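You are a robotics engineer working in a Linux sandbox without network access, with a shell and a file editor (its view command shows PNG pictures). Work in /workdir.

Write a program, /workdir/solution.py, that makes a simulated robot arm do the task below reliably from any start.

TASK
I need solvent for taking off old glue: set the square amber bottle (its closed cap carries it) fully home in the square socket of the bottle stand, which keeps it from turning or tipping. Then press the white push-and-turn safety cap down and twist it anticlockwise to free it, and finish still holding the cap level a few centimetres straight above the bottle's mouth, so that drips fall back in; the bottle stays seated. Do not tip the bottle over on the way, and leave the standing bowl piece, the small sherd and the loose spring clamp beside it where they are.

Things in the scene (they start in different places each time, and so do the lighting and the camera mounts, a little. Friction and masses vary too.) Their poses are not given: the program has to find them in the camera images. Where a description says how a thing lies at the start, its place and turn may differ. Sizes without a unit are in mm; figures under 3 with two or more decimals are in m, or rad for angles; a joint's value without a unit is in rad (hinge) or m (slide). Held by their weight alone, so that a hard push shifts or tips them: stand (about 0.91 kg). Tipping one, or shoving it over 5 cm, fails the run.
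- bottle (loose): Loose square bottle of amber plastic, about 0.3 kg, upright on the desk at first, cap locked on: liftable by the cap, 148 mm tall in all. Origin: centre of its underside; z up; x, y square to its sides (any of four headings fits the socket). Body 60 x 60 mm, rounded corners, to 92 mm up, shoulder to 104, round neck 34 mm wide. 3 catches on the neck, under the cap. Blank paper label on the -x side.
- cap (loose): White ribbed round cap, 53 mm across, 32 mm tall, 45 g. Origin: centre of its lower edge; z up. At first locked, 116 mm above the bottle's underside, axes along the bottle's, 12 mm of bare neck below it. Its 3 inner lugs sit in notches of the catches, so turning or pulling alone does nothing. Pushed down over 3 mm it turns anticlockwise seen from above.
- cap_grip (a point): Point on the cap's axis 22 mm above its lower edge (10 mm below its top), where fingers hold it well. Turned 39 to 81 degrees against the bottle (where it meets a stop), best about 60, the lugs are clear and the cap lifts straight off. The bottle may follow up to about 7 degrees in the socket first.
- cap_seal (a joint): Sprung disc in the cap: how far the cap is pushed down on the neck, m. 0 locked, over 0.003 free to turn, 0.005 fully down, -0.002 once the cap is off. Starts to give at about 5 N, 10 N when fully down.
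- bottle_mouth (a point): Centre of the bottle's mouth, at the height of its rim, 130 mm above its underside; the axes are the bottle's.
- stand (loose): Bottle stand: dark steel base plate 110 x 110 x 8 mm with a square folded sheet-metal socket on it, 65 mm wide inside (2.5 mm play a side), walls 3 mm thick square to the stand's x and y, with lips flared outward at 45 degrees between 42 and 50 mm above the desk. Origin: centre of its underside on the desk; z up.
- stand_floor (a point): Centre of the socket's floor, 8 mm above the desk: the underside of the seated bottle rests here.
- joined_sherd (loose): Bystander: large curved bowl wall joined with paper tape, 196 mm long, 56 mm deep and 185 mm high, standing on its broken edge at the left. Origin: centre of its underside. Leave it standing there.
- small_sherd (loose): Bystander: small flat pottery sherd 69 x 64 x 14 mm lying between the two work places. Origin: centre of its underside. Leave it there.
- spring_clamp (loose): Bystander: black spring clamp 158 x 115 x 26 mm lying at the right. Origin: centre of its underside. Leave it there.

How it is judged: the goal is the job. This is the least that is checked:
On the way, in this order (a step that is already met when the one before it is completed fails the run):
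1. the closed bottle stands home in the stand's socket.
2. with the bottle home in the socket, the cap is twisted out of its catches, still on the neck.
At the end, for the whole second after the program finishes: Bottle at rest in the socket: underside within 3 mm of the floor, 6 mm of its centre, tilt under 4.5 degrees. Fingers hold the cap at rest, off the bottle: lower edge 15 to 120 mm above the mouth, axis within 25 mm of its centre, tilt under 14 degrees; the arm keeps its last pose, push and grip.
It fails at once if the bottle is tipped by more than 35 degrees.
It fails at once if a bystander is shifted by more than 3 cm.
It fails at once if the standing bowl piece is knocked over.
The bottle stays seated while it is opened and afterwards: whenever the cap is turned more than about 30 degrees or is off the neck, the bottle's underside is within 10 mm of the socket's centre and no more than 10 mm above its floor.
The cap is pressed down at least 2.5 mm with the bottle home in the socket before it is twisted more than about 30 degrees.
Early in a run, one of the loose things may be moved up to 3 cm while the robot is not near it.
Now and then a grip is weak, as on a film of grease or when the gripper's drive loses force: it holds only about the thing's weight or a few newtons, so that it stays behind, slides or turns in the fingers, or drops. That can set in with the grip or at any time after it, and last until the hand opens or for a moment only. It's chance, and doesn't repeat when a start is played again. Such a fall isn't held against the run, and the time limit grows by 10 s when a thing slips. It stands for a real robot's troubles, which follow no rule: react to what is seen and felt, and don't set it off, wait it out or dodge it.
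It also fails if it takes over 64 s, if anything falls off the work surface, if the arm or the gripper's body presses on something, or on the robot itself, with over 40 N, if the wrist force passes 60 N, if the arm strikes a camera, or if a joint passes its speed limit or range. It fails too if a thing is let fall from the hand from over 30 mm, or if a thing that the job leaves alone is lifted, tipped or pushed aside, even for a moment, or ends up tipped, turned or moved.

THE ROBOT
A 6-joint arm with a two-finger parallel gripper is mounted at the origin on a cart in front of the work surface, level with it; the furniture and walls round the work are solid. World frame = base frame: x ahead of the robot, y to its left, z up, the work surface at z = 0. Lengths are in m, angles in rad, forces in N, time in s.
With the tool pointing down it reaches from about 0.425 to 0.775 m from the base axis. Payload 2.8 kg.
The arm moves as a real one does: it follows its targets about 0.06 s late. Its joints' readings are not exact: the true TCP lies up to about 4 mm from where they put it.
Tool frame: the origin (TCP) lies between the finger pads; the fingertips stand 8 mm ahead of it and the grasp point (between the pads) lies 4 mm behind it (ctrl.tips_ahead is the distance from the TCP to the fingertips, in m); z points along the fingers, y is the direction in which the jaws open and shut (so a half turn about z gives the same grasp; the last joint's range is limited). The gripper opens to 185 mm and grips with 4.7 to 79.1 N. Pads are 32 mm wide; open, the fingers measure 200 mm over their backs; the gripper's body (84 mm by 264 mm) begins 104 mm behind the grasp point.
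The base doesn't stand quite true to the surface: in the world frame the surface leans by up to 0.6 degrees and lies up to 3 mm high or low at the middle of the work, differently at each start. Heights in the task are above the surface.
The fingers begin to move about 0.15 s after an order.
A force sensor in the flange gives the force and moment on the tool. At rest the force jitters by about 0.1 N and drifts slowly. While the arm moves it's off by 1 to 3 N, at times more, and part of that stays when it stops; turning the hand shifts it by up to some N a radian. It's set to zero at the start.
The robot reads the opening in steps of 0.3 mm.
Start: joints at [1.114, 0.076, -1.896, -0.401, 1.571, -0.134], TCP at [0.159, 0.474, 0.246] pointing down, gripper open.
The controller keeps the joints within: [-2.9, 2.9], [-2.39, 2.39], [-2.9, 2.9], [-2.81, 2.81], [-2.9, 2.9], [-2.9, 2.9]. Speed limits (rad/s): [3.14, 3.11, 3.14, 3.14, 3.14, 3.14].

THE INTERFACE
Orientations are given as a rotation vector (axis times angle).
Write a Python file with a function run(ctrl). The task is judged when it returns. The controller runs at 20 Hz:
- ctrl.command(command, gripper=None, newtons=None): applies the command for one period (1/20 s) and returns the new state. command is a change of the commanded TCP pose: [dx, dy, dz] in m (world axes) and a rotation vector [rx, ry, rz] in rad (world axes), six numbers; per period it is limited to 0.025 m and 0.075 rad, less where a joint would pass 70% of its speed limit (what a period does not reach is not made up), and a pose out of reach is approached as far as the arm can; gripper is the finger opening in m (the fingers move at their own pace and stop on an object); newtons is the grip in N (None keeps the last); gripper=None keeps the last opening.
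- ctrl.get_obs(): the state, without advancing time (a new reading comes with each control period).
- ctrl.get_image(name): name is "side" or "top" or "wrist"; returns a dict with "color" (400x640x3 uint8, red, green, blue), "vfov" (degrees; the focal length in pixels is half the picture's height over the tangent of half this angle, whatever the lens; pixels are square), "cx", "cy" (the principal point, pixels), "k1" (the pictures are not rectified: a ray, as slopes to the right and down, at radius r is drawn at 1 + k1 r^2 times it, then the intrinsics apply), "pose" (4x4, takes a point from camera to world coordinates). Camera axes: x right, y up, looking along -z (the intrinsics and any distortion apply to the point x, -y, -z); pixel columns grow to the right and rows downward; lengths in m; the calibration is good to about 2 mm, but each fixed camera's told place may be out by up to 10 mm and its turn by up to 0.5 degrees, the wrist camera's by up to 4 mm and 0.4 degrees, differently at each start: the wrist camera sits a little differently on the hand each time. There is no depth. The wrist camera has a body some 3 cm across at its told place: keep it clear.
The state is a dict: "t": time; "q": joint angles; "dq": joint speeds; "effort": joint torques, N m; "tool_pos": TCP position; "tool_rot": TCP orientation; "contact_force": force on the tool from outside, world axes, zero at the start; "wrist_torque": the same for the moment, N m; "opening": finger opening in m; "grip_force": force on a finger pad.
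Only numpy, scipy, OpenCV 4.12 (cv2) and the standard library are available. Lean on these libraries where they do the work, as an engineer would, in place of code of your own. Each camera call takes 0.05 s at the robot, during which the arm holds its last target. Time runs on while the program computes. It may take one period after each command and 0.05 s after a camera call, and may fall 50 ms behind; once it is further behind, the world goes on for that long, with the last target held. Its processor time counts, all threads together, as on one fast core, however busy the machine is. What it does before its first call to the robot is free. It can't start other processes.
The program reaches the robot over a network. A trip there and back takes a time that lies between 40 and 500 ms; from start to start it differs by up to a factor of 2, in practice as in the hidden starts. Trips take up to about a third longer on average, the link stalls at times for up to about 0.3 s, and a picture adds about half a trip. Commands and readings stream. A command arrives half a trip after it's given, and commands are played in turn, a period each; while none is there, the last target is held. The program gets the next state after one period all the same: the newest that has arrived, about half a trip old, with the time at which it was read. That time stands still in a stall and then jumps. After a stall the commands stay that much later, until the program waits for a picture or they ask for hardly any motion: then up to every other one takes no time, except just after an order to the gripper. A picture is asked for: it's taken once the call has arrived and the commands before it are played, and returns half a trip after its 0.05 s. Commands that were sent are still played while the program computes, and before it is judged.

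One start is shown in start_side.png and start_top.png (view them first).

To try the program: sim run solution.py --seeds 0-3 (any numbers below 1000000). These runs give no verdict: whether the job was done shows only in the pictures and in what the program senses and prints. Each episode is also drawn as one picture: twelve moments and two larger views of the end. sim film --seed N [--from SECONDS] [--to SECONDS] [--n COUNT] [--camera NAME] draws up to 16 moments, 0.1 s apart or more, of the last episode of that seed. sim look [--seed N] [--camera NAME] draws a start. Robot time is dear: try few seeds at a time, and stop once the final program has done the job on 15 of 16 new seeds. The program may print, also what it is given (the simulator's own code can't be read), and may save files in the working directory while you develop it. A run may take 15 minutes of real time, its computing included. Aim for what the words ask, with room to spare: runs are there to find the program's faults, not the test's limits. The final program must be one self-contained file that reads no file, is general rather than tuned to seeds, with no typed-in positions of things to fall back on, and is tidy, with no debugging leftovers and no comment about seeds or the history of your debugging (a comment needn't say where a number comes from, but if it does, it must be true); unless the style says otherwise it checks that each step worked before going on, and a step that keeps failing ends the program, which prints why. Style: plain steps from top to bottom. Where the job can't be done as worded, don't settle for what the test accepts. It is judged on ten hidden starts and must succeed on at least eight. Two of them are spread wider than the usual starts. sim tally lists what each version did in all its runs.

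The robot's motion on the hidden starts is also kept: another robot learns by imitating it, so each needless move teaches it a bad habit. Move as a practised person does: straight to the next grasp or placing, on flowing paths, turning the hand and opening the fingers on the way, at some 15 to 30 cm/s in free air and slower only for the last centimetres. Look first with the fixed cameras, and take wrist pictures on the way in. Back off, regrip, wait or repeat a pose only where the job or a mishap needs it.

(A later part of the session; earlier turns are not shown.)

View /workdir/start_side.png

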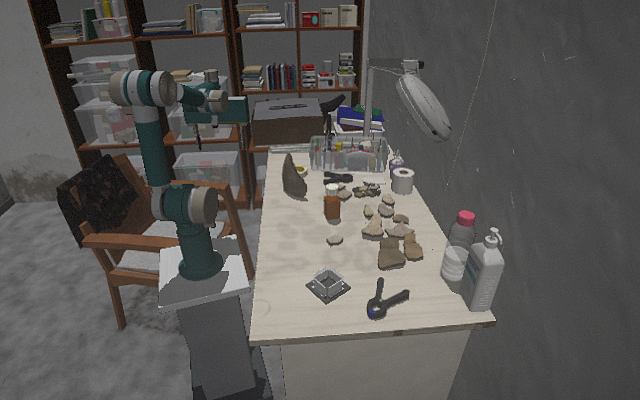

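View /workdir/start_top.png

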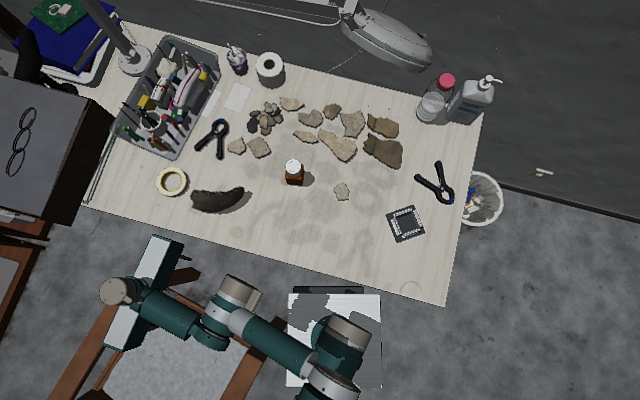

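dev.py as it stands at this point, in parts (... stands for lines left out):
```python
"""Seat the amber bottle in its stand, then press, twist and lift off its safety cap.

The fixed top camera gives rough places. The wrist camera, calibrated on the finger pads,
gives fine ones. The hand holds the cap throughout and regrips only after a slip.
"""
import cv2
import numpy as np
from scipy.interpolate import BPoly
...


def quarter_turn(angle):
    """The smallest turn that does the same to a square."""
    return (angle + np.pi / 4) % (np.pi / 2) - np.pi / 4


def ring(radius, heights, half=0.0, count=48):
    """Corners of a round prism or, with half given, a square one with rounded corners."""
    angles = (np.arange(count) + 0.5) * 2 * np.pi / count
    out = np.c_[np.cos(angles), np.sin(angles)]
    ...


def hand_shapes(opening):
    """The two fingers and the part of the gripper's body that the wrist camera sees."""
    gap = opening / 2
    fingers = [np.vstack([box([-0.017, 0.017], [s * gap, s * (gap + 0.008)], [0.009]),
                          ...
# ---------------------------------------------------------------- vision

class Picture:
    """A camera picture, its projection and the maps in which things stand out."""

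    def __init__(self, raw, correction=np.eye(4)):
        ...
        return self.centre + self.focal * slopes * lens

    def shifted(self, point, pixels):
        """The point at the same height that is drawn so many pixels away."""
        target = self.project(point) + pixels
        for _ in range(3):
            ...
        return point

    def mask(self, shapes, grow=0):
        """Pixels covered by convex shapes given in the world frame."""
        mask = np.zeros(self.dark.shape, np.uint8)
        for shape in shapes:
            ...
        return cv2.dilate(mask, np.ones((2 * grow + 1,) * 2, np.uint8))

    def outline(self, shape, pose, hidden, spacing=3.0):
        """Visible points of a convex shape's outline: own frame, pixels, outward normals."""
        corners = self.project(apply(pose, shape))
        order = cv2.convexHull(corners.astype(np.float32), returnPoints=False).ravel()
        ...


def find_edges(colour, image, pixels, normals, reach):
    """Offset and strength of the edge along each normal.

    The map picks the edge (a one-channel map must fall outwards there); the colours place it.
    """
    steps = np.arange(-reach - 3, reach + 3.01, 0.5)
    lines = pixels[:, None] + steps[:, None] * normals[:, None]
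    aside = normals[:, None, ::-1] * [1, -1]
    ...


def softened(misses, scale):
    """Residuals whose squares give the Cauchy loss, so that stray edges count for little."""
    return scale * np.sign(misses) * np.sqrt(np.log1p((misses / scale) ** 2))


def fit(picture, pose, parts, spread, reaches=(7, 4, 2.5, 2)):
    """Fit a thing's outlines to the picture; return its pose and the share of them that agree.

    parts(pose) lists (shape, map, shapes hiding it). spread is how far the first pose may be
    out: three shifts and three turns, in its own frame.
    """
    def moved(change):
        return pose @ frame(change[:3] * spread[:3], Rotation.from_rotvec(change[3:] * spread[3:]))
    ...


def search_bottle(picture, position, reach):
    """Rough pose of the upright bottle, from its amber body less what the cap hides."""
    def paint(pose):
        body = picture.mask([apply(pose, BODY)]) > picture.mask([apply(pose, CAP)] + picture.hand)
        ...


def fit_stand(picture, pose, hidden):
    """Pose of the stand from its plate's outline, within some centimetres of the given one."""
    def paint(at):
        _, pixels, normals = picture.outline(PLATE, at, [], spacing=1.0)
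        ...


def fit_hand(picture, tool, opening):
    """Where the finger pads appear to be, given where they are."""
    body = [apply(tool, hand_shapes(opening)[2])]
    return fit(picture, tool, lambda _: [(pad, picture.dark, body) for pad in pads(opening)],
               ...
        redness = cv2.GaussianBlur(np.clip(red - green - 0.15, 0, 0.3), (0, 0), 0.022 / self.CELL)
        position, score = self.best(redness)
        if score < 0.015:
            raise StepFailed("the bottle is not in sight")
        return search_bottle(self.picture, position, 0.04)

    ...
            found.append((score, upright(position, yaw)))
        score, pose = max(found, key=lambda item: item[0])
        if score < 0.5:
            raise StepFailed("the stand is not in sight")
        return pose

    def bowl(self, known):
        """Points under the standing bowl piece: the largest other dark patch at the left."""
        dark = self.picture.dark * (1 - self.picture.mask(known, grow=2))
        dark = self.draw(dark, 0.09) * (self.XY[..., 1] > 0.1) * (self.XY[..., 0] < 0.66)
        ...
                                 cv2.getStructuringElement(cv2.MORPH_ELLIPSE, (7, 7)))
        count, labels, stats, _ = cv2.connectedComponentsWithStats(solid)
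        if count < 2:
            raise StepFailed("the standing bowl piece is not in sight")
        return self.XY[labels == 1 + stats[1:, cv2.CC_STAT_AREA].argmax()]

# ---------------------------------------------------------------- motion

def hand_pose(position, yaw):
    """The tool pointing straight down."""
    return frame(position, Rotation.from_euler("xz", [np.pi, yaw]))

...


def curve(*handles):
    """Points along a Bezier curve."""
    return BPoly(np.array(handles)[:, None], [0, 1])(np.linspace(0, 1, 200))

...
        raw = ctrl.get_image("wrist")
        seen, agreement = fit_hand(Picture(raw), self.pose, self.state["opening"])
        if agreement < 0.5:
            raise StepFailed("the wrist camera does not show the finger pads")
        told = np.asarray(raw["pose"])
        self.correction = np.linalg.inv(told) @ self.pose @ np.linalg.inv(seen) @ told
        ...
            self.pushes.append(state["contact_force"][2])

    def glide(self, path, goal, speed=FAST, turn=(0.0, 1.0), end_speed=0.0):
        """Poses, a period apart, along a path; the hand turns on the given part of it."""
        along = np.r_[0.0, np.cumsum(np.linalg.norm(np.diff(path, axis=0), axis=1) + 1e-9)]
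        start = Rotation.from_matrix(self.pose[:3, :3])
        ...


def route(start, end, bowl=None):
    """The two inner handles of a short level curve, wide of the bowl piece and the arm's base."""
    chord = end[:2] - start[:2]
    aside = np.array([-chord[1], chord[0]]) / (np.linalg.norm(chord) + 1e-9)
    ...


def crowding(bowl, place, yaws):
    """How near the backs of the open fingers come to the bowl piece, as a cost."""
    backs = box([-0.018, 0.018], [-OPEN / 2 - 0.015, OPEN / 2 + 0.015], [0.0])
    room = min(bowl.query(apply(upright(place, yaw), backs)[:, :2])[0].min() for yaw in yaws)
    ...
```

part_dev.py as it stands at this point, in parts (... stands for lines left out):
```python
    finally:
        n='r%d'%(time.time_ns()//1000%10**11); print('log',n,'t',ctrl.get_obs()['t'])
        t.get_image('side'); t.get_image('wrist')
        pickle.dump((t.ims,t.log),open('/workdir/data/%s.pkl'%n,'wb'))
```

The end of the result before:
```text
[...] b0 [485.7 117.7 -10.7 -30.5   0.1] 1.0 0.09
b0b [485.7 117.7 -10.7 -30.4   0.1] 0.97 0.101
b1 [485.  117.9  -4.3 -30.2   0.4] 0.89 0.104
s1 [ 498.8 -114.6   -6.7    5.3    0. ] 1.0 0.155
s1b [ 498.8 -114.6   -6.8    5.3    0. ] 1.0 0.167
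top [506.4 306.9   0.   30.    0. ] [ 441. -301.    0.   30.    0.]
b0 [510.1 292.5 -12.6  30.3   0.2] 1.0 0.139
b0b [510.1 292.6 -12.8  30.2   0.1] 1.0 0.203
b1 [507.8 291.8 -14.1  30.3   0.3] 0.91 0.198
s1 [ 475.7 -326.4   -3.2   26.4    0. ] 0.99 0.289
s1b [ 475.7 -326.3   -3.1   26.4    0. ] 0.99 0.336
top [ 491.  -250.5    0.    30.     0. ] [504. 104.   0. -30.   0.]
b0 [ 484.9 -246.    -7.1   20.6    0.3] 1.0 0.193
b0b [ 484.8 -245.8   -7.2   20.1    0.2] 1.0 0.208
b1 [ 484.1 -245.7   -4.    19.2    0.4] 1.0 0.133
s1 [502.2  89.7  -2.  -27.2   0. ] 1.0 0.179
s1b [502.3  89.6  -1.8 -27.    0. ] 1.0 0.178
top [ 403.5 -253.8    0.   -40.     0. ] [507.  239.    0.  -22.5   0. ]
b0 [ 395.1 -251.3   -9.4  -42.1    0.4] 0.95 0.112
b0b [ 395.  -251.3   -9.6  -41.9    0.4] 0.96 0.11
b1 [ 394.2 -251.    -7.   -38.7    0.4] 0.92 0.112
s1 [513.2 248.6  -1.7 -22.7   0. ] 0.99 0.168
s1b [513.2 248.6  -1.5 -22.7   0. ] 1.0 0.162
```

```bash
cd /workdir; cat > solution.py <<'E'
"""Seat the amber bottle in its stand, then press, twist and lift off its safety cap.

The fixed cameras give rough places. The wrist camera, calibrated on the finger pads, gives
fine ones. The hand takes the cap once and regrips only after a mishap. The job's steps are
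at the end of the file. Units: m, rad, N, s.
"""
import cv2
import numpy as np
from scipy.interpolate import BPoly
from scipy.ndimage import gaussian_filter1d, maximum_filter1d
from scipy.optimize import least_squares
from scipy.spatial import cKDTree
from scipy.spatial.transform import Rotation

cv2.setNumThreads(1)

# The things. Heights on the bottle count from its underside.
CAP_WIDTH, CAP_EDGE, CAP_GRIP, CAP_TOP = 0.053, 0.116, 0.138, 0.148
CAP_TRAVEL, MOUTH, WEIGHT = 0.005, 0.130, 3.3
FLOOR, LIPS = 0.008, 0.050

# The hand's work.
GRIP = CAP_GRIP - 0.004           # TCP above the bottle's underside when it holds the cap
LOOK = 0.225                      # TCP height at which the fingers pass over the bowl piece
CARRY = 0.072                     # the carried bottle's underside above the desk
SHORT = 0.09                      # the socket is looked at from this far to one side
ABOVE_MOUTH = 0.038               # the cap's lower edge at the end
OPEN = 0.078
NEAREST = 0.42                    # the arm's reach begins this far from its base
BOWL_BERTH = 0.11                 # wanted between the carried bottle's axis and the bowl piece
GRIP_FORCE = 40.0
PRESSED, STILL_PRESSED = 12.5, 8.5
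TWIST = np.radians(65)            # 60 degrees, and some for the bottle's play in the socket
FREE = np.radians(54)             # from this turn of the hand on, the lugs are surely clear

PERIOD = 0.05
FAST, SLOW, CREEP = 0.28, 0.05, 0.014
TURN_SPEED, ACCELERATION = 1.2, 0.6
TRIES = 5

UP = np.array([0.0, 0.0, 1.0])


class StepFailed(Exception):
    """The job cannot go on; the message says why."""


class Mishap(Exception):
    """Something went wrong that a fresh grip can mend."""


# ---------------------------------------------------------------- geometry

def frame(position, rotation):
    pose = np.eye(4)
    pose[:3, :3], pose[:3, 3] = rotation.as_matrix(), position
    return pose


def upright(position, yaw):
    return frame(position, Rotation.from_rotvec(yaw * UP))


def hand_pose(position, yaw):
    """The tool pointing straight down."""
    return frame(position, Rotation.from_euler("xz", [np.pi, yaw]))


def raised(pose, height):
    return upright(height * UP, 0.0) @ pose


def swing(centre, rotvec):
    """A turn about a point."""
    return frame(centre, Rotation.from_rotvec(rotvec)) @ upright(-centre, 0.0)


def apply(pose, points):
    return points @ pose[:3, :3].T + pose[:3, 3]


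def yaw_of(pose):
    return np.arctan2(pose[1, 0], pose[0, 0])


def tilt_of(pose):
    return np.arccos(min(1.0, abs(pose[2, 2])))


def apart(pose, other):
    """Level distance between two poses."""
    return np.linalg.norm(pose[:2, 3] - other[:2, 3])


def quarter_turn(angle):
    """The smallest turn that does the same to a square."""
    return (angle + np.pi / 4) % (np.pi / 2) - np.pi / 4


def ring(radius, heights, half=0.0, count=16):
    """Corners of a round prism or, with half given, a square one with rounded corners."""
    angles = (np.arange(count) + 0.5) * 2 * np.pi / count
    out = np.c_[np.cos(angles), np.sin(angles)]
    xy = radius * out + max(half - radius, 0.0) * np.sign(out)
    return np.vstack([np.c_[xy, np.full(count, z)] for z in heights])


def box(xs, ys, zs):
    return np.array([[x, y, z] for x in xs for y in ys for z in zs])


# Convex shapes, sized as their outlines show in the wrist pictures.
CAP = ring(0.0264, [CAP_EDGE, CAP_TOP - 0.001], count=32)
BODY = ring(0.009, [0.001, 0.089], half=0.0293)
SEATED_BODY = ring(0.009, [0.020, 0.089], half=0.0293)
PLATE = ring(0.001, [0.0, FLOOR], half=0.055, count=4)


def pads(opening):
    """The black finger pads in the tool frame."""
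    gap = opening / 2 + 0.0004
    return [box([-0.0148, 0.0148], [s * gap, s * (gap + 0.002)], [-0.059, 0.008]) for s in (-1, 1)]


def hand_shapes(opening):
    """The two fingers and the part of the gripper's body that the wrist camera sees."""
    gap = opening / 2
    fingers = [np.vstack([box([-0.017, 0.017], [s * gap, s * (gap + 0.008)], [0.009]),
                          box([-0.018, 0.018], [s * gap, s * (gap + 0.024)], [-0.108])])
               for s in (-1, 1)]
    return fingers + [box([-0.042, 0.018], [-0.132, 0.132], [-0.108])]


# ---------------------------------------------------------------- vision

class Picture:
    """A camera picture, its projection and the maps in which things stand out."""

    def __init__(self, raw, correction=np.eye(4)):
        self.pose = np.asarray(raw["pose"]) @ correction
        self.focal = raw["color"].shape[0] / 2 / np.tan(np.radians(raw["vfov"]) / 2)
        self.centre, self.k1 = np.array([raw["cx"], raw["cy"]]), raw["k1"]
        colour = raw["color"].astype(np.float32) + 8
        self.colour = colour / np.median(colour[100:260:6, 180:480:6].reshape(-1, 3), axis=0)
        self.shade = cv2.log(self.colour)
        red, green, blue = cv2.split(self.shade)
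        self.dark = -green
        self.amber = np.sqrt(np.clip(2 * red - green - blue, 0.2, 4.0)) - 0.45
        self.steel = np.clip(2.0 * (blue - red), -0.1, 0.6) - green
        self.warmth = self.colour[..., 0] - self.colour[..., 2]
        self.tool, self.hand = None, []

    def project(self, points):
        local = (points - self.pose[:3, 3]) @ self.pose[:3, :3]
        slopes = local[..., :2] / local[..., 2:] * [-1, 1]
        lens = 1 + self.k1 * (slopes ** 2).sum(-1, keepdims=True)
        return self.centre + self.focal * slopes * lens

    def shifted(self, point, pixels):
        """The point at the same height that is drawn so many pixels away."""
        target = self.project(point) + pixels
        xy = least_squares(lambda xy: self.project(np.r_[xy, point[2]]) - target, point[:2],
                           method="lm").x
        return np.r_[xy, point[2]]

    def mask(self, shapes, grow=0):
        """Pixels covered by convex shapes given in the world frame."""
        mask = np.zeros(self.dark.shape, np.uint8)
        for shape in shapes:
            hull = cv2.convexHull(np.round(self.project(shape)).astype(np.int32))
            cv2.fillConvexPoly(mask, hull, 1)
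        return cv2.dilate(mask, np.ones((2 * grow + 1,) * 2, np.uint8))

    def outline(self, shape, pose, hidden, spacing=3.0):
        """Visible points of a convex shape's outline: own frame, pixels, outward normals."""
        corners = self.project(apply(pose, shape))
        order = cv2.convexHull(corners.astype(np.float32), returnPoints=False).ravel()
        order = np.r_[order, order[0]]
        sides = np.diff(corners[order], axis=0)
        lengths = np.linalg.norm(sides, axis=1) + 1e-9
        ends = np.r_[0.0, np.cumsum(lengths)]
        along = np.arange(spacing / 2, ends[-1], spacing)
        points = np.column_stack([np.interp(along, ends, c) for c in shape[order].T])
        normals = (sides[:, ::-1] * [1, -1] / lengths[:, None])[np.searchsorted(ends, along) - 1]
        pixels = self.project(apply(pose, points))
        seen = sample(1 - self.mask(hidden, grow=3), pixels[None])[0] > 0
        return points[seen], pixels[seen], normals[seen]


def sample(image, pixels):
    return cv2.remap(image, pixels.astype(np.float32), None, cv2.INTER_LINEAR)


def find_edges(picking, placing, pixels, normals, reach):
    """Offset and strength of the edge along each normal.

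    One map picks the edge (it must fall outwards there, unless it is in colour). The other,
    which is linear in the pixel values, places it.
    """
    steps = np.arange(-reach - 3, reach + 3.01, 0.5)
    lines = pixels[:, None] + steps[:, None] * normals[:, None]
    aside = normals[:, None, ::-1] * [1, -1]

    def fall(source):
        profiles = sum(sample(source, lines + k * aside) for k in (-1, 0, 1)) / 3
        slope = -2 * gaussian_filter1d(profiles, 1.3, axis=1, order=1)
        return np.linalg.norm(slope, axis=2) if slope.ndim == 3 else slope

    slope = fall(picking).clip(0)
    peak = maximum_filter1d(slope, 3, axis=1) == slope
    best = (peak * np.sqrt(slope) * np.exp(-(steps / reach) ** 2)).argmax(axis=1)
    change = fall(placing) ** 2 + 1e-9
    offset = steps[best]
    for _ in range(4):
        weights = change * np.exp(-((steps - offset[:, None]) / 1.5) ** 2)
        offset = weights @ steps / weights.sum(axis=1)
    return offset, slope[np.arange(len(best)), best]


def softened(misses, scale):
    """Residuals whose squares give the Cauchy loss, so that stray edges count for little."""
    return scale * np.sign(misses) * np.sqrt(np.log1p((misses / scale) ** 2))


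def fit(picture, pose, parts, spread, reaches=(7, 4, 2.5, 2)):
    """Fit a thing's outlines to the picture; return its pose and the share of them that agree.

    parts(pose) lists (shape, its two maps, shapes hiding it). spread says how freely the pose
    may change: three shifts and three turns, in its own frame.
    """
    def moved(change):
        return pose @ frame(change[:3] * spread[:3], Rotation.from_rotvec(change[3:] * spread[3:]))

    def misses(change):
        drawn = picture.project(apply(moved(change), points))
        return ((drawn - pixels) * normals).sum(axis=1) - offsets

    change, spread = np.zeros(6), np.asarray(spread)
    for reach in reaches:
        found = []
        for shape, picking, placing, hidden in parts(moved(change)):
            edge = picture.outline(shape, moved(change), hidden)
            if len(edge[0]):
                found.append(edge + find_edges(picking, placing, edge[1], edge[2], reach))
        if sum(len(edge[0]) for edge in found) < 12:
            return pose, 0.0
        points, pixels, normals, offsets, strengths = map(np.concatenate, zip(*found))
        weights = np.clip(strengths / 0.08, 0.0, 1.0)
        change = least_squares(
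            lambda c: np.r_[weights * softened(misses(c), reach / 4), 0.7 * c], change,
            method="lm", ftol=1e-3).x
    return moved(change), np.mean((abs(misses(change)) < 1.2) & (strengths > 0.02))


def search(picture, image, position, yaws, paint, reach):
    """Slide a painted thing over a map, for each yaw; return the best pose."""
    middle = position + 0.05 * UP
    scale = picture.focal / np.linalg.norm(middle - picture.pose[:3, 3])
    half, far = int(0.095 * scale), int(reach * scale)
    centre = np.round(picture.project(middle))

    def window(source, size):
        shift = np.c_[np.eye(2), size - centre]
        return cv2.warpAffine(source, shift, (2 * size + 1,) * 2, flags=cv2.INTER_NEAREST)

    scene, found = window(image, half + far), []
    for yaw in yaws:
        thing = window(paint(upright(position, yaw)), half)
        _, score, _, place = cv2.minMaxLoc(cv2.matchTemplate(scene, thing, cv2.TM_CCORR))
        found.append((score, place, yaw))
    _, place, yaw = max(found)
    return upright(picture.shifted(middle, np.array(place) - far) - 0.05 * UP, yaw)


def search_bottle(picture, position, reach):
    """Rough pose of the upright bottle, from its amber body less what the cap hides."""
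    def paint(pose):
        body = picture.mask([apply(pose, BODY)]) > picture.mask([apply(pose, CAP)] + picture.hand)
        return body.astype(np.float32)

    amber = np.minimum(picture.amber, 0.35) - 0.16
    for span, step in ((reach, 22.5), (0.02, 10.0)):
        pose = search(picture, amber, position, np.radians(np.arange(0, 90, step)), paint, span)
        position = pose[:3, 3]
    return pose


STANDING = [0.01, 0.01, 0.0005, 0.001, 0.001, 0.15]
HANGING = [0.003, 0.003, 0.003, 0.003, 0.003, 0.1]
LOOSE = [0.01, 0.01, 0.01, 0.08, 0.08, 0.2]


def fit_bottle(picture, pose, spread, body=BODY):
    def parts(at):
        return [(body, picture.amber, picture.warmth, picture.hand + [apply(at, CAP)]),
                (CAP, picture.shade, picture.colour, picture.hand)]
    return fit(picture, pose, parts, spread)


def fit_upset_bottle(picture, pose, heights):
    """Fit a bottle that may have slid, turned or swung, starting from several guesses."""
    slides = [upright(height * UP, 0.0) for height in heights]
    turns = [upright(0 * UP, yaw) for yaw in np.radians([-30, -15, 15, 30, 45])]
    swings = [swing(CAP_GRIP * UP, 0.17 * axis) for axis in np.r_[np.eye(3)[:2], -np.eye(3)[:2]]]
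    best = (pose, 0.0)
    for guesses in (slides, turns, swings, turns):
        fits = [fit_bottle(picture, best[0] @ guess, LOOSE) for guess in guesses]
        best = max([best] + fits, key=lambda found: found[1])
        if best[1] > 0.88:
            break
    return best


def fit_stand(picture, pose, hidden):
    """Pose of the stand from its plate's outline, within some centimetres of the given one."""
    def paint(at):
        _, pixels, normals = picture.outline(PLATE, at, [], spacing=1.0)
        canvas = np.zeros(picture.dark.shape + (2,), np.float32)
        columns, rows = np.round(pixels).astype(int).T
        canvas[rows, columns] = -normals
        return canvas

    smooth = cv2.GaussianBlur(picture.steel, (0, 0), 1.5)
    slope = np.dstack([cv2.Sobel(smooth, -1, 1, 0), cv2.Sobel(smooth, -1, 0, 1)])
    size = np.hypot(slope[..., 0], slope[..., 1]) + 0.5
    slope *= ((1 - picture.mask(hidden, grow=5)) / size)[..., None]
    parts = [(PLATE, picture.steel, picture.colour, hidden)]
    for turns in (np.arange(-8, 9, 4), np.arange(-44, 45, 4)):
        rough = search(picture, slope, pose[:3, 3], yaw_of(pose) + np.radians(turns), paint, 0.065)
        found, agreement = fit(picture, rough, lambda _: parts,
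                               [0.01, 0.01, 0.002, 0.001, 0.001, 0.1], reaches=(4, 2.5, 2))
        if agreement > 0.8:
            break
    return found, agreement


def fit_hand(picture, tool, opening):
    """Where the finger pads appear to be, given where they are."""
    body = [apply(tool, hand_shapes(opening)[2])]
    parts = [(pad, picture.dark, picture.colour, body) for pad in pads(opening)]
    return fit(picture, tool, lambda _: parts, [0.003] * 3 + [0.004] * 3, reaches=(10, 6, 3, 2))


# The desk in and around the arm's reach, as a grid on which fixed pictures are redrawn.
CELL = 0.003
DESK = np.dstack(np.meshgrid(np.arange(0.27, 0.80, CELL), np.arange(-0.52, 0.60, CELL),
                             indexing="ij"))


def plan_view(picture, image, height):
    return sample(image, picture.project(np.dstack([DESK, np.full(DESK.shape[:2], height)])))


def best_place(scores):
    """Place and value of the highest score in the working part of the desk."""
    radius = np.linalg.norm(DESK, axis=2)
    scores = np.where((radius > 0.35) & (radius < 0.78) & (abs(DESK[..., 1]) < 0.46), scores, 0)
    cell = np.unravel_index(scores.argmax(), scores.shape)
    return np.r_[DESK[cell], 0.0], scores[cell]


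def spot_bottle(*pictures):
    """Rough pose of the bottle: the reddest patch, then its shape in the first picture."""
    redness = 0.0
    for picture in pictures:
        red, green, _ = cv2.split(plan_view(picture, picture.shade, 0.06))
        redness = redness + np.clip(red - green - 0.15, 0, 0.3)
    position, score = best_place(cv2.GaussianBlur(redness, (0, 0), 0.022 / CELL))
    if score < 0.02:
        raise StepFailed("the bottle is not in sight")
    return search_bottle(pictures[0], position, 0.05)


def spot_stand(top):
    brightness = np.exp(-plan_view(top, top.dark, 0.015))
    brightness = cv2.copyMakeBorder(brightness, *[25] * 4, cv2.BORDER_REPLICATE)
    u, v = np.meshgrid(*[np.arange(-25, 26) * CELL] * 2, indexing="ij")
    found = []
    for yaw in np.radians(np.arange(0, 90, 7.5)):
        c, s = np.cos(yaw), np.sin(yaw)
        out = np.maximum(abs(c * u + s * v), abs(c * v - s * u))
        # From the middle outwards: dark floor, lighter lips, dark plate, light desk.
        look = np.interp(out, [0.027, 0.033, 0.040, 0.046, 0.053, 0.058],
                         [0.35, 0.6, 0.6, 0.35, 0.35, 1.0]).astype(np.float32)
        position, score = best_place(cv2.matchTemplate(brightness, look, cv2.TM_CCOEFF_NORMED))
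        found.append((score, upright(position, yaw)))
    score, pose = max(found, key=lambda item: item[0])
    if score < 0.45:
        raise StepFailed("the stand is not in sight")
    return pose


def spot_bowl(top, known):
    """Points under the standing bowl piece: the largest other dark patch at the left."""
    dark = plan_view(top, top.dark * (1 - top.mask(known, grow=2)), 0.09)
    dark *= (DESK[..., 0] > 0.34) & (DESK[..., 0] < 0.66) & (DESK[..., 1] > 0.1)
    solid = cv2.morphologyEx((dark > 0.55 * np.percentile(dark, 99.3)).astype(np.uint8),
                             cv2.MORPH_OPEN, cv2.getStructuringElement(cv2.MORPH_ELLIPSE, (7, 7)))
    count, labels, stats, _ = cv2.connectedComponentsWithStats(solid)
    if count < 2:
        raise StepFailed("the standing bowl piece is not in sight")
    return DESK[labels == 1 + stats[1:, cv2.CC_STAT_AREA].argmax()]


# ---------------------------------------------------------------- motion

def curve(*handles, count=120):
    """Points along a Bezier curve."""
    return BPoly(np.array(handles)[:, None], [0, 1])(np.linspace(0, 1, count))


def distances(path):
    return np.r_[0.0, np.cumsum(np.linalg.norm(np.diff(path, axis=0), axis=1) + 1e-9)]


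def points_at(values, knots, path):
    return np.column_stack([np.interp(values, knots, axis) for axis in path.T])


def ease(share):
    share = np.clip(share, 0.0, 1.0)
    return share * share * (3 - 2 * share)


class Robot:
    """The arm, its commanded pose, its senses and its calibrated wrist camera."""

    def __init__(self, ctrl):
        self.ctrl = ctrl
        raw = ctrl.get_image("wrist")
        self.state = ctrl.get_obs()
        self.pose = self.measured()
        self.fresh = True             # false while the link stalls
        self.forces, self.zero = [0.0], 0.0
        self.last_held = self.position
        seen, agreement = fit_hand(Picture(raw), self.pose, self.state["opening"])
        if agreement < 0.4:
            raise StepFailed("the wrist camera does not show the finger pads")
        told = np.asarray(raw["pose"])
        self.tool_in_camera = np.linalg.inv(told) @ self.pose
        self.correction = self.tool_in_camera @ np.linalg.inv(seen) @ told

    @property
    def position(self):
        return self.pose[:3, 3].copy()

    @property
    def height(self):
        return self.state["tool_pos"][2]

    @property
    def push(self):
        """How hard the fingers push down."""
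        return np.mean(self.forces[-2:]) - self.zero

    def measured(self):
        return frame(self.state["tool_pos"], Rotation.from_rotvec(self.state["tool_rot"]))

    def holds_cap(self):
        return abs(self.state["opening"] - CAP_WIDTH) < 0.006

    def step(self, pose, opening=None):
        turn = Rotation.from_matrix(pose[:3, :3] @ self.pose[:3, :3].T).as_rotvec()
        state = self.ctrl.command(np.r_[pose[:3, 3] - self.position, turn], opening, GRIP_FORCE)
        self.fresh = state["t"] > self.state["t"]
        self.pose, self.state = pose, state
        if self.fresh:
            self.forces.append(state["contact_force"][2])

    def step_holding(self, pose):
        """One period with the cap in the fingers, which must still be there afterwards."""
        self.step(pose)
        if not self.holds_cap():
            raise Mishap("the cap slipped out of the fingers")
        self.last_held = np.array(self.state["tool_pos"])

    def glide(self, path, goal, speed=FAST, turn=(0.0, 1.0), end_speed=0.0):
        """Poses, a period apart, along a path; the hand turns on the given part of it."""
        along = distances(path)
        start = Rotation.from_matrix(self.pose[:3, :3])
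        spin = (Rotation.from_matrix(goal[:3, :3]) * start.inv()).as_rotvec()
        share = ease((along / along[-1] - turn[0]) / (turn[1] - turn[0]))
        turning = np.linalg.norm(spin) * np.gradient(share, along) + 1e-9
        bend = np.gradient(np.gradient(path, along, axis=0), along, axis=0)
        cornering = np.sqrt(ACCELERATION / (np.linalg.norm(bend, axis=1) + 1e-9))
        limit = np.minimum(np.minimum(speed, TURN_SPEED / turning), cornering.clip(0.03))
        limit[0], limit[-1] = 0.0, end_speed
        pace = np.sqrt((limit ** 2 + 2 * ACCELERATION * abs(along[:, None] - along)).min(axis=1))
        times = np.r_[0.0, np.cumsum(2 * np.diff(along) / (pace[1:] + pace[:-1]))]
        ticks = np.linspace(0, times[-1], int(np.ceil(times[-1] / PERIOD)) + 1)[1:]
        return [frame(position, Rotation.from_rotvec(part * spin) * start) for position, part
                in zip(points_at(ticks, times, path), np.interp(ticks, times, share))]

    def towards(self, goal, *handles, **how):
        return self.glide(curve(self.position, *handles, goal[:3, 3]), goal, **how)

    def look(self, load=0.0):
        """Take a wrist picture; the pause also serves to zero the force, given the load held."""
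        raw = self.ctrl.get_image("wrist")
        self.state = self.ctrl.get_obs()
        self.forces.append(self.state["contact_force"][2])
        self.zero = self.forces[-1] + load
        picture = Picture(raw, self.correction)
        picture.tool = np.asarray(raw["pose"]) @ self.tool_in_camera
        picture.hand = [apply(picture.tool, shape) for shape in hand_shapes(self.state["opening"])]
        return picture


def route(start, end, bowl=None):
    """The two inner handles of a short level curve, wide of the bowl piece and the arm's base."""
    chord = end[:2] - start[:2]
    aside = np.array([-chord[1], chord[0]])
    bulges = np.linspace(-0.6, 0.6, 25)
    first, second = (start[:2] + share * chord + bulge.reshape(-1, 1) * aside
                     for share, bulge in zip((0.25, 0.7), np.meshgrid(bulges, bulges)))
    paths = curve(*np.broadcast_arrays(start[:2], first, second, end[:2]), count=20)
    cost = np.linalg.norm(np.diff(paths, axis=0), axis=2).sum(axis=0)
    cost += 10 * ((NEAREST - np.linalg.norm(paths, axis=2)).clip(0) ** 2).sum(axis=0)
    if bowl is not None:
        room = bowl.query(paths, distance_upper_bound=BOWL_BERTH)[0]
        cost += 40 * ((BOWL_BERTH - room).clip(0) ** 2).sum(axis=0)
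    return first[cost.argmin()], second[cost.argmin()]


def crowding(bowl, place, yaws):
    """How near the backs of the open fingers come to the bowl piece, as a cost."""
    backs = box([-0.018, 0.018], [-OPEN / 2 - 0.015, OPEN / 2 + 0.015], [0.0])
    room = min(bowl.query(apply(upright(place, yaw), backs)[:, :2])[0].min() for yaw in yaws)
    return (max(0.0, 0.05 - room) / 0.01) ** 2


def grip_yaw(scene):
    """A yaw with the fingers clear of the bowl piece and the camera towards the stand."""
    place = scene.bottle[:3, 3]
    liked = 0.35 * np.sign(scene.stand[1, 3] - place[1])
    return min(np.radians(np.arange(-80, 91, 10)),
               key=lambda yaw: crowding(scene.bowl, place, [yaw]) + (yaw - liked) ** 2)


def view_of_socket(robot, scene):
    """A hand pose on the way in: bottle square to the socket, which the camera sees past it."""
    centre, now = scene.stand[:3, 3] * [1, 1, 0], yaw_of(robot.pose)
    bearing = np.arctan2(centre[1], centre[0])
    square = now + quarter_turn(yaw_of(scene.stand) - yaw_of(robot.pose @ scene.held))
    options = []
    for yaw in square + np.pi / 2 * np.arange(-2, 3):
        if max(abs(yaw - bearing), abs(yaw + TWIST - bearing)) > 2.3:
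            continue
        sweep = yaw + np.linspace(0, TWIST, 4)
        effort = 0.05 * (yaw - now) ** 2 + 0.01 * crowding(scene.bowl, centre, sweep)
        for ahead in yaw + np.radians(np.arange(-75, 76, 15)):
            place = centre - SHORT * np.array([np.cos(ahead), np.sin(ahead), 0.0])
            squeeze = max(0.0, BOWL_BERTH - scene.bowl.query(place[:2])[0])
            way = np.linalg.norm((place - robot.position)[:2])
            options.append((effort + way + 100 * squeeze ** 2, place, yaw))
    _, place, yaw = min(options, key=lambda option: option[0])
    return hand_pose(place + (GRIP + CARRY) * UP, yaw)


# ---------------------------------------------------------------- the job

class Scene:
    """What is known of the things and of how far the job has got."""

    def __init__(self, top, side):
        self.bottle, self.stand = spot_bottle(top, side), spot_stand(top)
        known = [apply(self.bottle, BODY), apply(self.stand, PLATE)]
        self.bowl = cKDTree(spot_bowl(top, known)[::3])
        self.held = None              # the bottle in the tool frame
        self.home = False             # the bottle stands in the socket
        self.turned = 0.0             # how far the hand has twisted the cap


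def go_above(robot, scene, position, yaw):
    goal = hand_pose(np.r_[position[:2], LOOK], yaw)
    height = max(LOOK, robot.position[2])
    handles = [np.r_[handle, height] for handle in route(robot.position, position)]
    if robot.position[2] < LOOK - 0.005:
        handles.insert(0, np.r_[robot.position[:2], LOOK])
    for pose in robot.towards(goal, *handles):
        robot.step(pose, OPEN)


def locate_bottle(robot, scene):
    """Fix the bottle's pose with the wrist camera; the side camera helps if it is not there."""
    for _ in range(3):
        picture = robot.look()
        rough = search_bottle(picture, scene.bottle[:3, 3] * [1, 1, 0], 0.07)
        scene.home = apart(rough, scene.stand) < 0.012
        if scene.home:
            rough[2, 3] = scene.stand[2, 3] + FLOOR
        bottle, agreement = fit_bottle(picture, rough, STANDING, SEATED_BODY if scene.home else BODY)
        if agreement < 0.72:
            bottle, agreement = fit_upset_bottle(picture, rough, [0.0, 0.02, 0.04])
            scene.home &= tilt_of(bottle) < 0.08 and bottle[2, 3] < rough[2, 3] + 0.015
        if agreement > 0.65 and tilt_of(bottle) < 0.55:
            scene.bottle = bottle
            return
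        if scene.turned < FREE:
            scene.bottle = spot_bottle(Picture(robot.ctrl.get_image("side")))
        go_above(robot, scene, scene.bottle[:3, 3], yaw_of(robot.pose))
    raise StepFailed("the wrist camera does not show an upright bottle with its cap on")


def grip_cap(robot, scene):
    """Come down on the cap and close the fingers as they arrive."""
    bottle = scene.bottle
    if tilt_of(bottle) < 0.05:
        bottle = upright(apply(bottle, GRIP * UP) - GRIP * UP, yaw_of(bottle))
    scene.held = np.linalg.inv(hand_pose(GRIP * UP, yaw_of(robot.pose) - yaw_of(bottle)))
    goal = bottle @ np.linalg.inv(scene.held)
    drop = robot.position[2] - goal[2, 3]
    handles = [goal[:3, 3] + share * drop * bottle[:3, 2] for share in (0.9, 0.7)]
    poses = robot.towards(goal, *handles, speed=0.18, turn=(0.0, 0.6))
    for left, pose in zip(range(len(poses), 0, -1), poses):
        robot.step(pose, OPEN if left > 3 else 0.0)
    robot.last_held = robot.position
    for _ in range(24):
        robot.step(goal, 0.0)
        if robot.holds_cap() and robot.state["grip_force"] > GRIP_FORCE / 2:
            return
    raise Mishap("the fingers did not get a firm hold of the cap")


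def carry_to_stand(robot, scene):
    """Lift the bottle straight up and sweep it round to the socket's side."""
    goal, start = view_of_socket(robot, scene), robot.position
    level = curve(start[:2], *route(start, goal[:3, 3], scene.bowl), goal[:2, 3])
    along = distances(level)
    knee = min(start[2] + 0.026, goal[2, 3])
    blend = min(np.clip(apart(robot.pose, scene.stand) - 0.13, 0.002, 0.07), along[-1] / 2)
    angles = np.linspace(0, np.pi / 2, 30)
    ways = np.r_[np.zeros(8), blend * (1 - np.cos(angles)), np.linspace(blend, along[-1], 60)[1:]]
    heights = np.r_[np.linspace(start[2], knee, 9)[:-1],
                    knee + (goal[2, 3] - knee) * np.sin(angles), np.full(59, goal[2, 3])]
    path = np.c_[points_at(ways, along, level), heights]
    clear = distances(path)[20] / distances(path)[-1]
    for pose in robot.glide(path, goal, turn=(min(clear + 0.05, 0.9), 1.0)):
        robot.step_holding(pose)


def sight_socket(robot, scene):
    """Measure the bottle in the hand and the socket in one picture; say whether it has slid."""
    for _ in range(3):
        picture = robot.look(load=WEIGHT)
        if not robot.holds_cap():
            raise Mishap("the cap slipped out of the fingers")
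        expected = picture.tool @ scene.held
        bottle, agreement = fit_bottle(picture, expected, HANGING)
        if agreement < 0.82:
            bottle, agreement = fit_upset_bottle(picture, expected, [0.0, -0.008, -0.016])
        hidden = picture.hand + [apply(bottle, BODY), apply(bottle, CAP)]
        stand, stand_agreement = fit_stand(picture, scene.stand, hidden)
        if min(agreement, stand_agreement) > 0.65:
            scene.held, scene.stand = np.linalg.inv(picture.tool) @ bottle, stand
            return
        yaw = yaw_of(robot.pose)
        back = scene.stand[:2, 3] - SHORT * np.array([np.cos(yaw), np.sin(yaw)])
        for pose in robot.towards(hand_pose(np.r_[back, GRIP + CARRY + 0.01], yaw)):
            robot.step_holding(pose)
    raise StepFailed("the wrist camera does not show both the held bottle and the stand")


def lower_into_socket(robot, scene):
    """Bring the bottle over the socket and down to just above its floor; false if it catches."""
    now = yaw_of(robot.pose @ scene.held)
    scene.bottle = upright(scene.stand[:3, 3] + FLOOR * UP,
                           now + quarter_turn(yaw_of(scene.stand) - now))
    seat = scene.bottle @ np.linalg.inv(scene.held)
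    over, mouth, goal = (raised(seat, h) for h in (CARRY - FLOOR, LIPS - FLOOR + 0.003, 0.007))
    bend = curve(robot.position, over[:3, 3] + 0.012 * UP, over[:3, 3], mouth[:3, 3])
    path = np.vstack([bend, curve(mouth[:3, 3], goal[:3, 3], count=20)[1:]])
    speed = np.where(path[:, 2] > mouth[2, 3] + 0.003, 0.2, SLOW)
    entered = distances(bend)[-1] / distances(path)[-1]
    for pose in robot.glide(path, goal, speed, turn=(0.0, 0.8 * entered), end_speed=CREEP):
        robot.step_holding(pose)
        if robot.push > 5.0:
            return robot.height < seat[2, 3] + 0.008
    return True


def seat_bottle(robot, scene):
    for _ in range(3):
        carry_to_stand(robot, scene)
        sight_socket(robot, scene)
        if lower_into_socket(robot, scene):
            break
        print("The bottle caught on the socket; lifting it to look again.")
    else:
        raise StepFailed("the bottle keeps catching on the socket")
    if abs(apply(scene.held, CAP_GRIP * UP)[2] - (GRIP - CAP_GRIP)) > 0.009:
        lowest = robot.position[2] - 0.018
        while robot.push < 0.5 and robot.position[2] > lowest:
            robot.step_holding(raised(robot.pose, -CREEP * PERIOD * robot.fresh))
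        raise Mishap("the cap has slid in the fingers")


def press_cap(robot, scene):
    """Go down by feel until the bottle is on the floor and the cap's spring has bottomed."""
    expected = (scene.bottle @ np.linalg.inv(scene.held))[2, 3] - CAP_TRAVEL
    lowest = expected - 0.010
    for _ in range(160):
        if robot.push > PRESSED:
            break
        if robot.push > 3.5:
            lowest = max(lowest, robot.height - CAP_TRAVEL - 0.004)
        if robot.height < lowest:
            raise Mishap("the fingers slid down the cap under the push")
        speed = np.clip(0.002 * (PRESSED + 1 - robot.push), 0.005, CREEP)
        robot.step_holding(raised(robot.pose, -speed * PERIOD * robot.fresh))
    else:
        raise StepFailed("the push on the cap does not build up")
    if robot.height > expected + 0.012:
        raise Mishap("the bottle stopped short of the socket's floor")
    scene.home = True


def twist_cap(robot, scene):
    """Turn the pressed cap about its axis. A slip shows as a loss of push."""
    start, before = robot.pose, scene.turned
    centre = apply(start @ scene.held, CAP_GRIP * UP)
    torque, angle = robot.state["wrist_torque"][2], TWIST - before
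    count = int(np.ceil(1.5 * angle / (TURN_SPEED * PERIOD)))
    for share in ease(np.arange(1, count + 3) / count):
        robot.step_holding(swing(centre, share * angle * UP) @ start)
        if robot.push < STILL_PRESSED:
            raise Mishap("the fingers slipped on the cap while twisting")
        scene.turned = before + yaw_of(robot.measured() @ np.linalg.inv(start))
        if torque - robot.state["wrist_torque"][2] > 0.35:
            if scene.turned < np.radians(30):
                raise Mishap("the cap does not turn")
            break
    scene.turned = max(scene.turned, FREE)


def lift_cap(robot, scene):
    """Lift the cap straight off, and see that it is in the fingers and the bottle stayed."""
    on_neck = raised(robot.pose, (scene.bottle @ np.linalg.inv(scene.held))[2, 3] - robot.position[2])
    rise = MOUTH + ABOVE_MOUTH - CAP_EDGE
    for pose in robot.towards(raised(on_neck, rise), speed=0.09):
        robot.step_holding(pose)
    picture = robot.look()
    if not robot.holds_cap():
        raise Mishap("the cap slipped out of the fingers")
    expected = picture.tool @ scene.held
    cap_parts = [(CAP, picture.shade, picture.colour, picture.hand)]
    cap, cap_agreement = fit(picture, expected, lambda _: cap_parts, HANGING)
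    hidden = picture.hand + [apply(cap, CAP)]
    stayed, followed = (
        fit(picture, pose, lambda _: [(body, picture.amber, picture.warmth, hidden)],
            [0.001, 0.001, 0.0005, 0.001, 0.001, 0.1])[1]
        for pose, body in ((scene.bottle, SEATED_BODY), (raised(scene.bottle, rise), BODY)))
    sag = expected[2, 3] - cap[2, 3]
    if followed > max(0.6, stayed + 0.15):
        scene.turned, why = TWIST - np.radians(45), "the cap is still caught on the bottle"
    elif cap_agreement < 0.5 or sag > 0.009:
        why = "the cap has slid in the fingers"
    else:
        return
    for pose in robot.towards(raised(on_neck, 0.003 + max(sag, 0.0)), speed=SLOW):
        robot.step_holding(pose)
    raise Mishap(why)


def let_go(robot, scene):
    """Open the hand; if the cap is no longer between the fingers, go above where it was lost."""
    scene.bottle = upright(robot.last_held * [1, 1, 0], yaw_of(scene.bottle))
    if robot.holds_cap():
        for _ in range(20):
            robot.step(robot.pose, OPEN)
            if robot.state["opening"] > OPEN - 0.003:
                break
    else:
        go_above(robot, scene, robot.last_held, yaw_of(robot.pose))


def open_bottle(ctrl):
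    scene = Scene(Picture(ctrl.get_image("top")), Picture(ctrl.get_image("side")))
    robot = Robot(ctrl)
    go_above(robot, scene, scene.bottle[:3, 3], grip_yaw(scene))
    for attempt in range(1, TRIES + 1):
        try:
            locate_bottle(robot, scene)
            grip_cap(robot, scene)
            if not scene.home:
                seat_bottle(robot, scene)
            if scene.turned < FREE:
                press_cap(robot, scene)
                twist_cap(robot, scene)
            lift_cap(robot, scene)
            return
        except Mishap as why:
            if attempt == TRIES:
                raise StepFailed(f"{why}, on the last of {TRIES} tries") from why
            print(f"At {robot.state['t']:.1f} s {why}; gripping again.")
            let_go(robot, scene)


def run(ctrl):
    try:
        open_bottle(ctrl)
        print("Done: the bottle is seated and the cap is held above its mouth.")
    except StepFailed as why:
        print(f"Stopped: {why}.")
E
cat > part_dev.py <<'E'


def show(T): return np.round(np.r_[T[:3,3]*1e3,np.degrees(yaw_of(T)),np.degrees(tilt_of(T))],1).tolist()
_fit=fit
_fits=[]
def fit(picture,pose,parts,*a,**k):
    r=_fit(picture,pose,parts,*a,**k)
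    import sys
    _fits.append('%s %.2f dz%.1f'%(sys._getframe(1).f_code.co_name.replace('fit_',''),r[1],1e3*(r[0]-pose)[2,3])); return r
def _wrap(n):
    f=globals()[n]
    def g(robot,scene):
        try: return f(robot,scene)
        finally:
            x=''
            if n=='locate_bottle': x=show(scene.bottle),scene.home,'bowl %.0f'%(1e3*scene.bowl.query(scene.bottle[:2,3])[0])
            if n=='sight_socket': x=show(scene.held),np.round(apply(scene.held,CAP_GRIP*UP)*1e3,1).tolist(),show(scene.stand),'bowl %.0f'%(1e3*scene.bowl.query(scene.stand[:2,3])[0])
            if n=='press_cap': x='err %.1f'%(1e3*(robot.height-(scene.bottle@np.linalg.inv(scene.held))[2,3]+CAP_TRAVEL))
            if n=='twist_cap': x='turn %.0f push %.1f..%.1f'%(np.degrees(scene.turned),min(robot.forces[-26:])-robot.zero,max(robot.forces[-26:])-robot.zero)
            print('%.1f'%robot.state['t'],n,x,_fits[:8],len(_fits)); _fits.clear()
    globals()[n]=g
for _n in ('locate_bottle','sight_socket','press_cap','twist_cap','lift_cap'): _wrap(_n)
_run=run
class Tap:
    def __init__(s,c): s.c=c; s.tips_ahead=c.tips_ahead; s.log=[]; s.ims=[]; s.p=c.get_obs()['tool_pos'].copy(); s.yaw=0
    def get_obs(s): return s.c.get_obs()
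    def get_image(s,n):
        im=s.c.get_image(n); s.ims.append(dict(im,name=n,obs=s.c.get_obs(),k=len(s.log))); return im
    def command(s,c,gripper=None,newtons=None):
        if 'fault' in globals(): gripper,newtons=fault(s,gripper,newtons)
        o=s.c.command(c,gripper,newtons); s.p=s.p+c[:3]; s.yaw+=c[5]; s.log.append((s.p,s.yaw,gripper,o,np.array(c))); return o
def run(ctrl):
    import pickle,time
    t=Tap(ctrl)
    try: _run(t)
    finally:
        n='r%d'%(time.time_ns()//1000%10**11); print('log',n,'t',ctrl.get_obs()['t'])
        t.get_image('side'); t.get_image('wrist')
        pickle.dump((t.ims,t.log),open('/workdir/data/%s.pkl'%n,'wb'))
E
sed -i 's/ims\[2:-1\]/ims[3:-1]/' pims.py
cat solution.py part_dev.py > dev.py; sim run dev.py --seeds 3-8
```

```text
seed 3: ran (14.9 s, 0.97 s of it while the program computed)
  peaks (forces smoothed over 0.04 s; joint_speed as a share of its limit): {'wrist_N': 26.99, 'joint_speed': 0.31}
  printed:
    3.1 locate_bottle ([487.2, 117.3, -0.4, 60.2, 0.0], np.False_, 'bowl 179') ['hand 0.98 dz2.3', 'bottle 0.77 dz-0.4'] 2
    6.2 sight_socket ([-12.4, 0.4, 133.9, -80.7, 5.0], [-0.4, -0.2, -3.6], [499.8, -114.6, -6.1, 5.3, 0.0], 'bowl 411') ['bottle 0.81 dz-4.0', 'bottle 0.84 dz-5.3', 'bottle 0.84 dz2.6', 'bottle 0.57 dz26.9', 'bottle 0.77 dz1.5', 'bottle 0.75 dz-1.3', 'bottle 0.84 dz-0.0', 'bottle 0.66 dz2.7'] 14
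    The bottle caught on the socket; lifting it to look again.
    9.2 sight_socket ([-13.3, 0.3, 133.8, -83.6, 5.3], [-0.5, -0.1, -3.6], [501.7, -116.9, -6.0, 3.9, 0.0], 'bowl 413') ['bottle 0.86 dz0.1', 'stand 0.98 dz0.1'] 2
    The bottle caught on the socket; lifting it to look again.
    11.9 sight_socket ([-14.0, 0.2, 133.3, -83.0, 5.7], [-0.3, -0.2, -4.0], [504.7, -121.4, -7.0, 2.0, 0.0], 'bowl 417') ['bottle 0.91 dz0.5', 'stand 0.95 dz-0.9'] 2
    The bottle caught on the socket; lifting it to look again.
    Stopped: the bottle keeps catching on the socket.
    log r17647410748 t 13.1583
seed 4: ran (18.32 s, 1.43 s of it while the program computed)
  peaks (forces smoothed over 0.04 s; joint_speed as a share of its limit): {'wrist_N': 23.9, 'joint_speed': 0.35}
  printed:
    4.2 locate_bottle ([399.8, -209.1, -4.8, 83.4, 9.7], np.False_, 'bowl 536') ['hand 0.90 dz-2.3', 'bottle 0.66 dz-0.3', 'bottle 0.77 dz-9.6', 'bottle 0.77 dz-28.2', 'bottle 0.60 dz-13.3', 'bottle 0.71 dz-0.5', 'bottle 0.78 dz-0.7', 'bottle 0.77 dz-0.6'] 19
    7.8 sight_socket ([-1.9, 0.1, 121.0, -63.2, 2.0], [3.0, 0.1, -16.9], [535.3, 102.0, -0.5, 66.6, 0.0], 'bowl 209') ['bottle 0.66 dz9.5', 'bottle 0.88 dz13.0', 'bottle 0.67 dz-4.7', 'bottle 0.67 dz-0.6', 'stand 0.95 dz-0.5'] 5
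    The bottle caught on the socket; lifting it to look again.
    10.6 sight_socket ([14.5, 8.4, 126.3, -65.0, 7.3], [-0.5, -1.0, -10.5], [540.5, 100.3, -1.2, 66.7, 0.0], 'bowl 211') ['bottle 0.76 dz-2.7', 'bottle 0.82 dz-0.9', 'bottle 0.82 dz7.0', 'bottle 0.67 dz-7.1', 'bottle 0.69 dz0.8', 'bottle 0.82 dz-0.0', 'bottle 0.82 dz0.8', 'bottle 0.67 dz3.7'] 14
    13.9 press_cap err 0.7 [] 0
    15.4 twist_cap turn 64 push 14.9..24.5 [] 0
    16.5 lift_cap  ['lift_cap 0.96 dz1.4', '<genexpr> 1.00 dz-0.1', '<genexpr> 0.36 dz-0.1'] 3
    Done: the bottle is seated and the cap is held above its mouth.
    log r17658432384 t 16.5583
seed 5: ran (14.45 s, 0.49 s of it while the program computed)
  peaks (forces smoothed over 0.04 s; joint_speed as a share of its limit): {'wrist_N': 31.27, 'joint_speed': 0.37}
  printed:
    3.4 locate_bottle ([559.8, 90.3, -0.3, 1.9, 0.0], np.False_, 'bowl 239') ['hand 0.91 dz-0.8', 'bottle 0.74 dz-0.3'] 2
    6.8 sight_socket ([-2.3, -0.2, 136.1, -19.5, 0.3], [-1.6, -0.2, -1.9], [395.5, -275.6, -3.6, 78.8, 0.0], 'bowl 602') ['bottle 0.98 dz-2.1', 'stand 0.95 dz-3.6'] 2
    10.1 press_cap err -1.2 [] 0
    11.6 twist_cap turn 65 push 12.9..31.0 [] 0
    12.7 lift_cap  ['lift_cap 0.98 dz-0.9', '<genexpr> 0.86 dz0.1', '<genexpr> 0.76 dz0.0'] 3
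    Done: the bottle is seated and the cap is held above its mouth.
    log r17645510187 t 12.7
seed 6: ran (18.26 s, 0.73 s of it while the program computed)
  peaks (forces smoothed over 0.04 s; joint_speed as a share of its limit): {'wrist_N': 25.95, 'joint_speed': 0.42}
  printed:
    4.3 locate_bottle ([487.3, -208.0, -0.4, 21.9, 0.0], np.False_, 'bowl 519') ['hand 0.97 dz3.5', 'bottle 0.80 dz-0.4'] 2
    7.7 sight_socket ([-3.6, -0.4, 134.0, 2.4, 1.2], [-0.7, -0.4, -4.0], [494.7, 167.4, -1.8, 83.4, 0.0], 'bowl 146') ['bottle 0.78 dz-1.4', 'bottle 0.90 dz-0.2', 'bottle 0.85 dz9.2', 'bottle 0.91 dz16.0', 'stand 1.00 dz-1.8'] 5
    The bottle caught on the socket; lifting it to look again.
    10.8 sight_socket ([-6.4, 5.6, 136.3, 3.1, 3.3], [-0.7, -0.2, -1.4], [492.1, 164.4, -2.2, 83.4, 0.0], 'bowl 149') ['bottle 0.77 dz-3.7', 'bottle 0.87 dz-2.4', 'bottle 0.86 dz5.6', 'bottle 0.85 dz13.5', 'bottle 0.69 dz3.1', 'bottle 0.89 dz0.0', 'bottle 0.88 dz0.0', 'bottle 0.70 dz2.5'] 10
    13.8 press_cap err 2.4 [] 0
    15.4 twist_cap turn 64 push 16.9..27.4 [] 0
    16.4 lift_cap  ['lift_cap 0.98 dz1.8', '<genexpr> 1.00 dz0.1', '<genexpr> 0.78 dz-0.1'] 3
    Done: the bottle is seated and the cap is held above its mouth.
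    log r17651377237 t 16.45
seed 7: ran (15.03 s, 1.11 s of it while the program computed)
  peaks (forces smoothed over 0.04 s; joint_speed as a share of its limit): {'wrist_N': 24.86, 'joint_speed': 0.37}
  printed:
    3.0 locate_bottle ([493.6, 219.1, -0.1, 55.0, 0.0], np.False_, 'bowl 117') ['hand 0.97 dz1.6', 'bottle 0.91 dz-0.1'] 2
    6.5 sight_socket ([-0.4, -0.3, 134.7, -73.8, 0.2], [0.1, -0.1, -3.3], [374.5, -201.6, 2.1, 75.3, 0.0], 'bowl 554') ['bottle 0.94 dz-0.7', 'stand 0.77 dz2.1', 'stand 0.77 dz2.1'] 3
    10.6 press_cap err -4.9 [] 0
    12.2 twist_cap turn 64 push 15.3..24.0 [] 0
    13.3 lift_cap  ['lift_cap 0.93 dz0.4', '<genexpr> 0.89 dz-0.1', '<genexpr> 0.39 dz-0.1'] 3
    Done: the bottle is seated and the cap is held above its mouth.
    log r17685801752 t 13.3167
seed 8: ran (16.69 s, 0.23 s of it while the program computed)
  peaks (forces smoothed over 0.04 s; joint_speed as a share of its limit): {'wrist_N': 22.9, 'joint_speed': 0.37}
  printed:
    4.7 locate_bottle ([451.9, -302.8, -0.2, -4.1, 0.0], np.False_, 'bowl 616') ['hand 0.95 dz1.5', 'bottle 0.92 dz-0.2'] 2
    8.9 sight_socket ([-0.6, 0.4, 139.6, 22.9, 0.3], [-0.1, -0.2, 1.6], [528.4, 321.7, -3.8, 17.2, 0.0], 'bowl 120') ['bottle 0.94 dz-5.6', 'stand 1.00 dz-3.8'] 2
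    12.1 press_cap err -0.7 [] 0
    13.6 twist_cap turn 64 push 16.1..23.0 [] 0
    14.8 lift_cap  ['lift_cap 0.90 dz2.9', '<genexpr> 0.61 dz-0.1', '<genexpr> 0.49 dz0.1'] 3
    Done: the bottle is seated and the cap is held above its mouth.
    log r17699733298 t 14.8083
seed 3 drawn, picture: /workdir/pics/film_21_3.png
seed 4 drawn, picture: /workdir/pics/film_21_4.png
seed 5 drawn, picture: /workdir/pics/film_21_5.png
seed 6 drawn, picture: /workdir/pics/film_21_6.png
seed 7 drawn, picture: /workdir/pics/film_21_7.png
seed 8 drawn, picture: /workdir/pics/film_21_8.png
6 run
```

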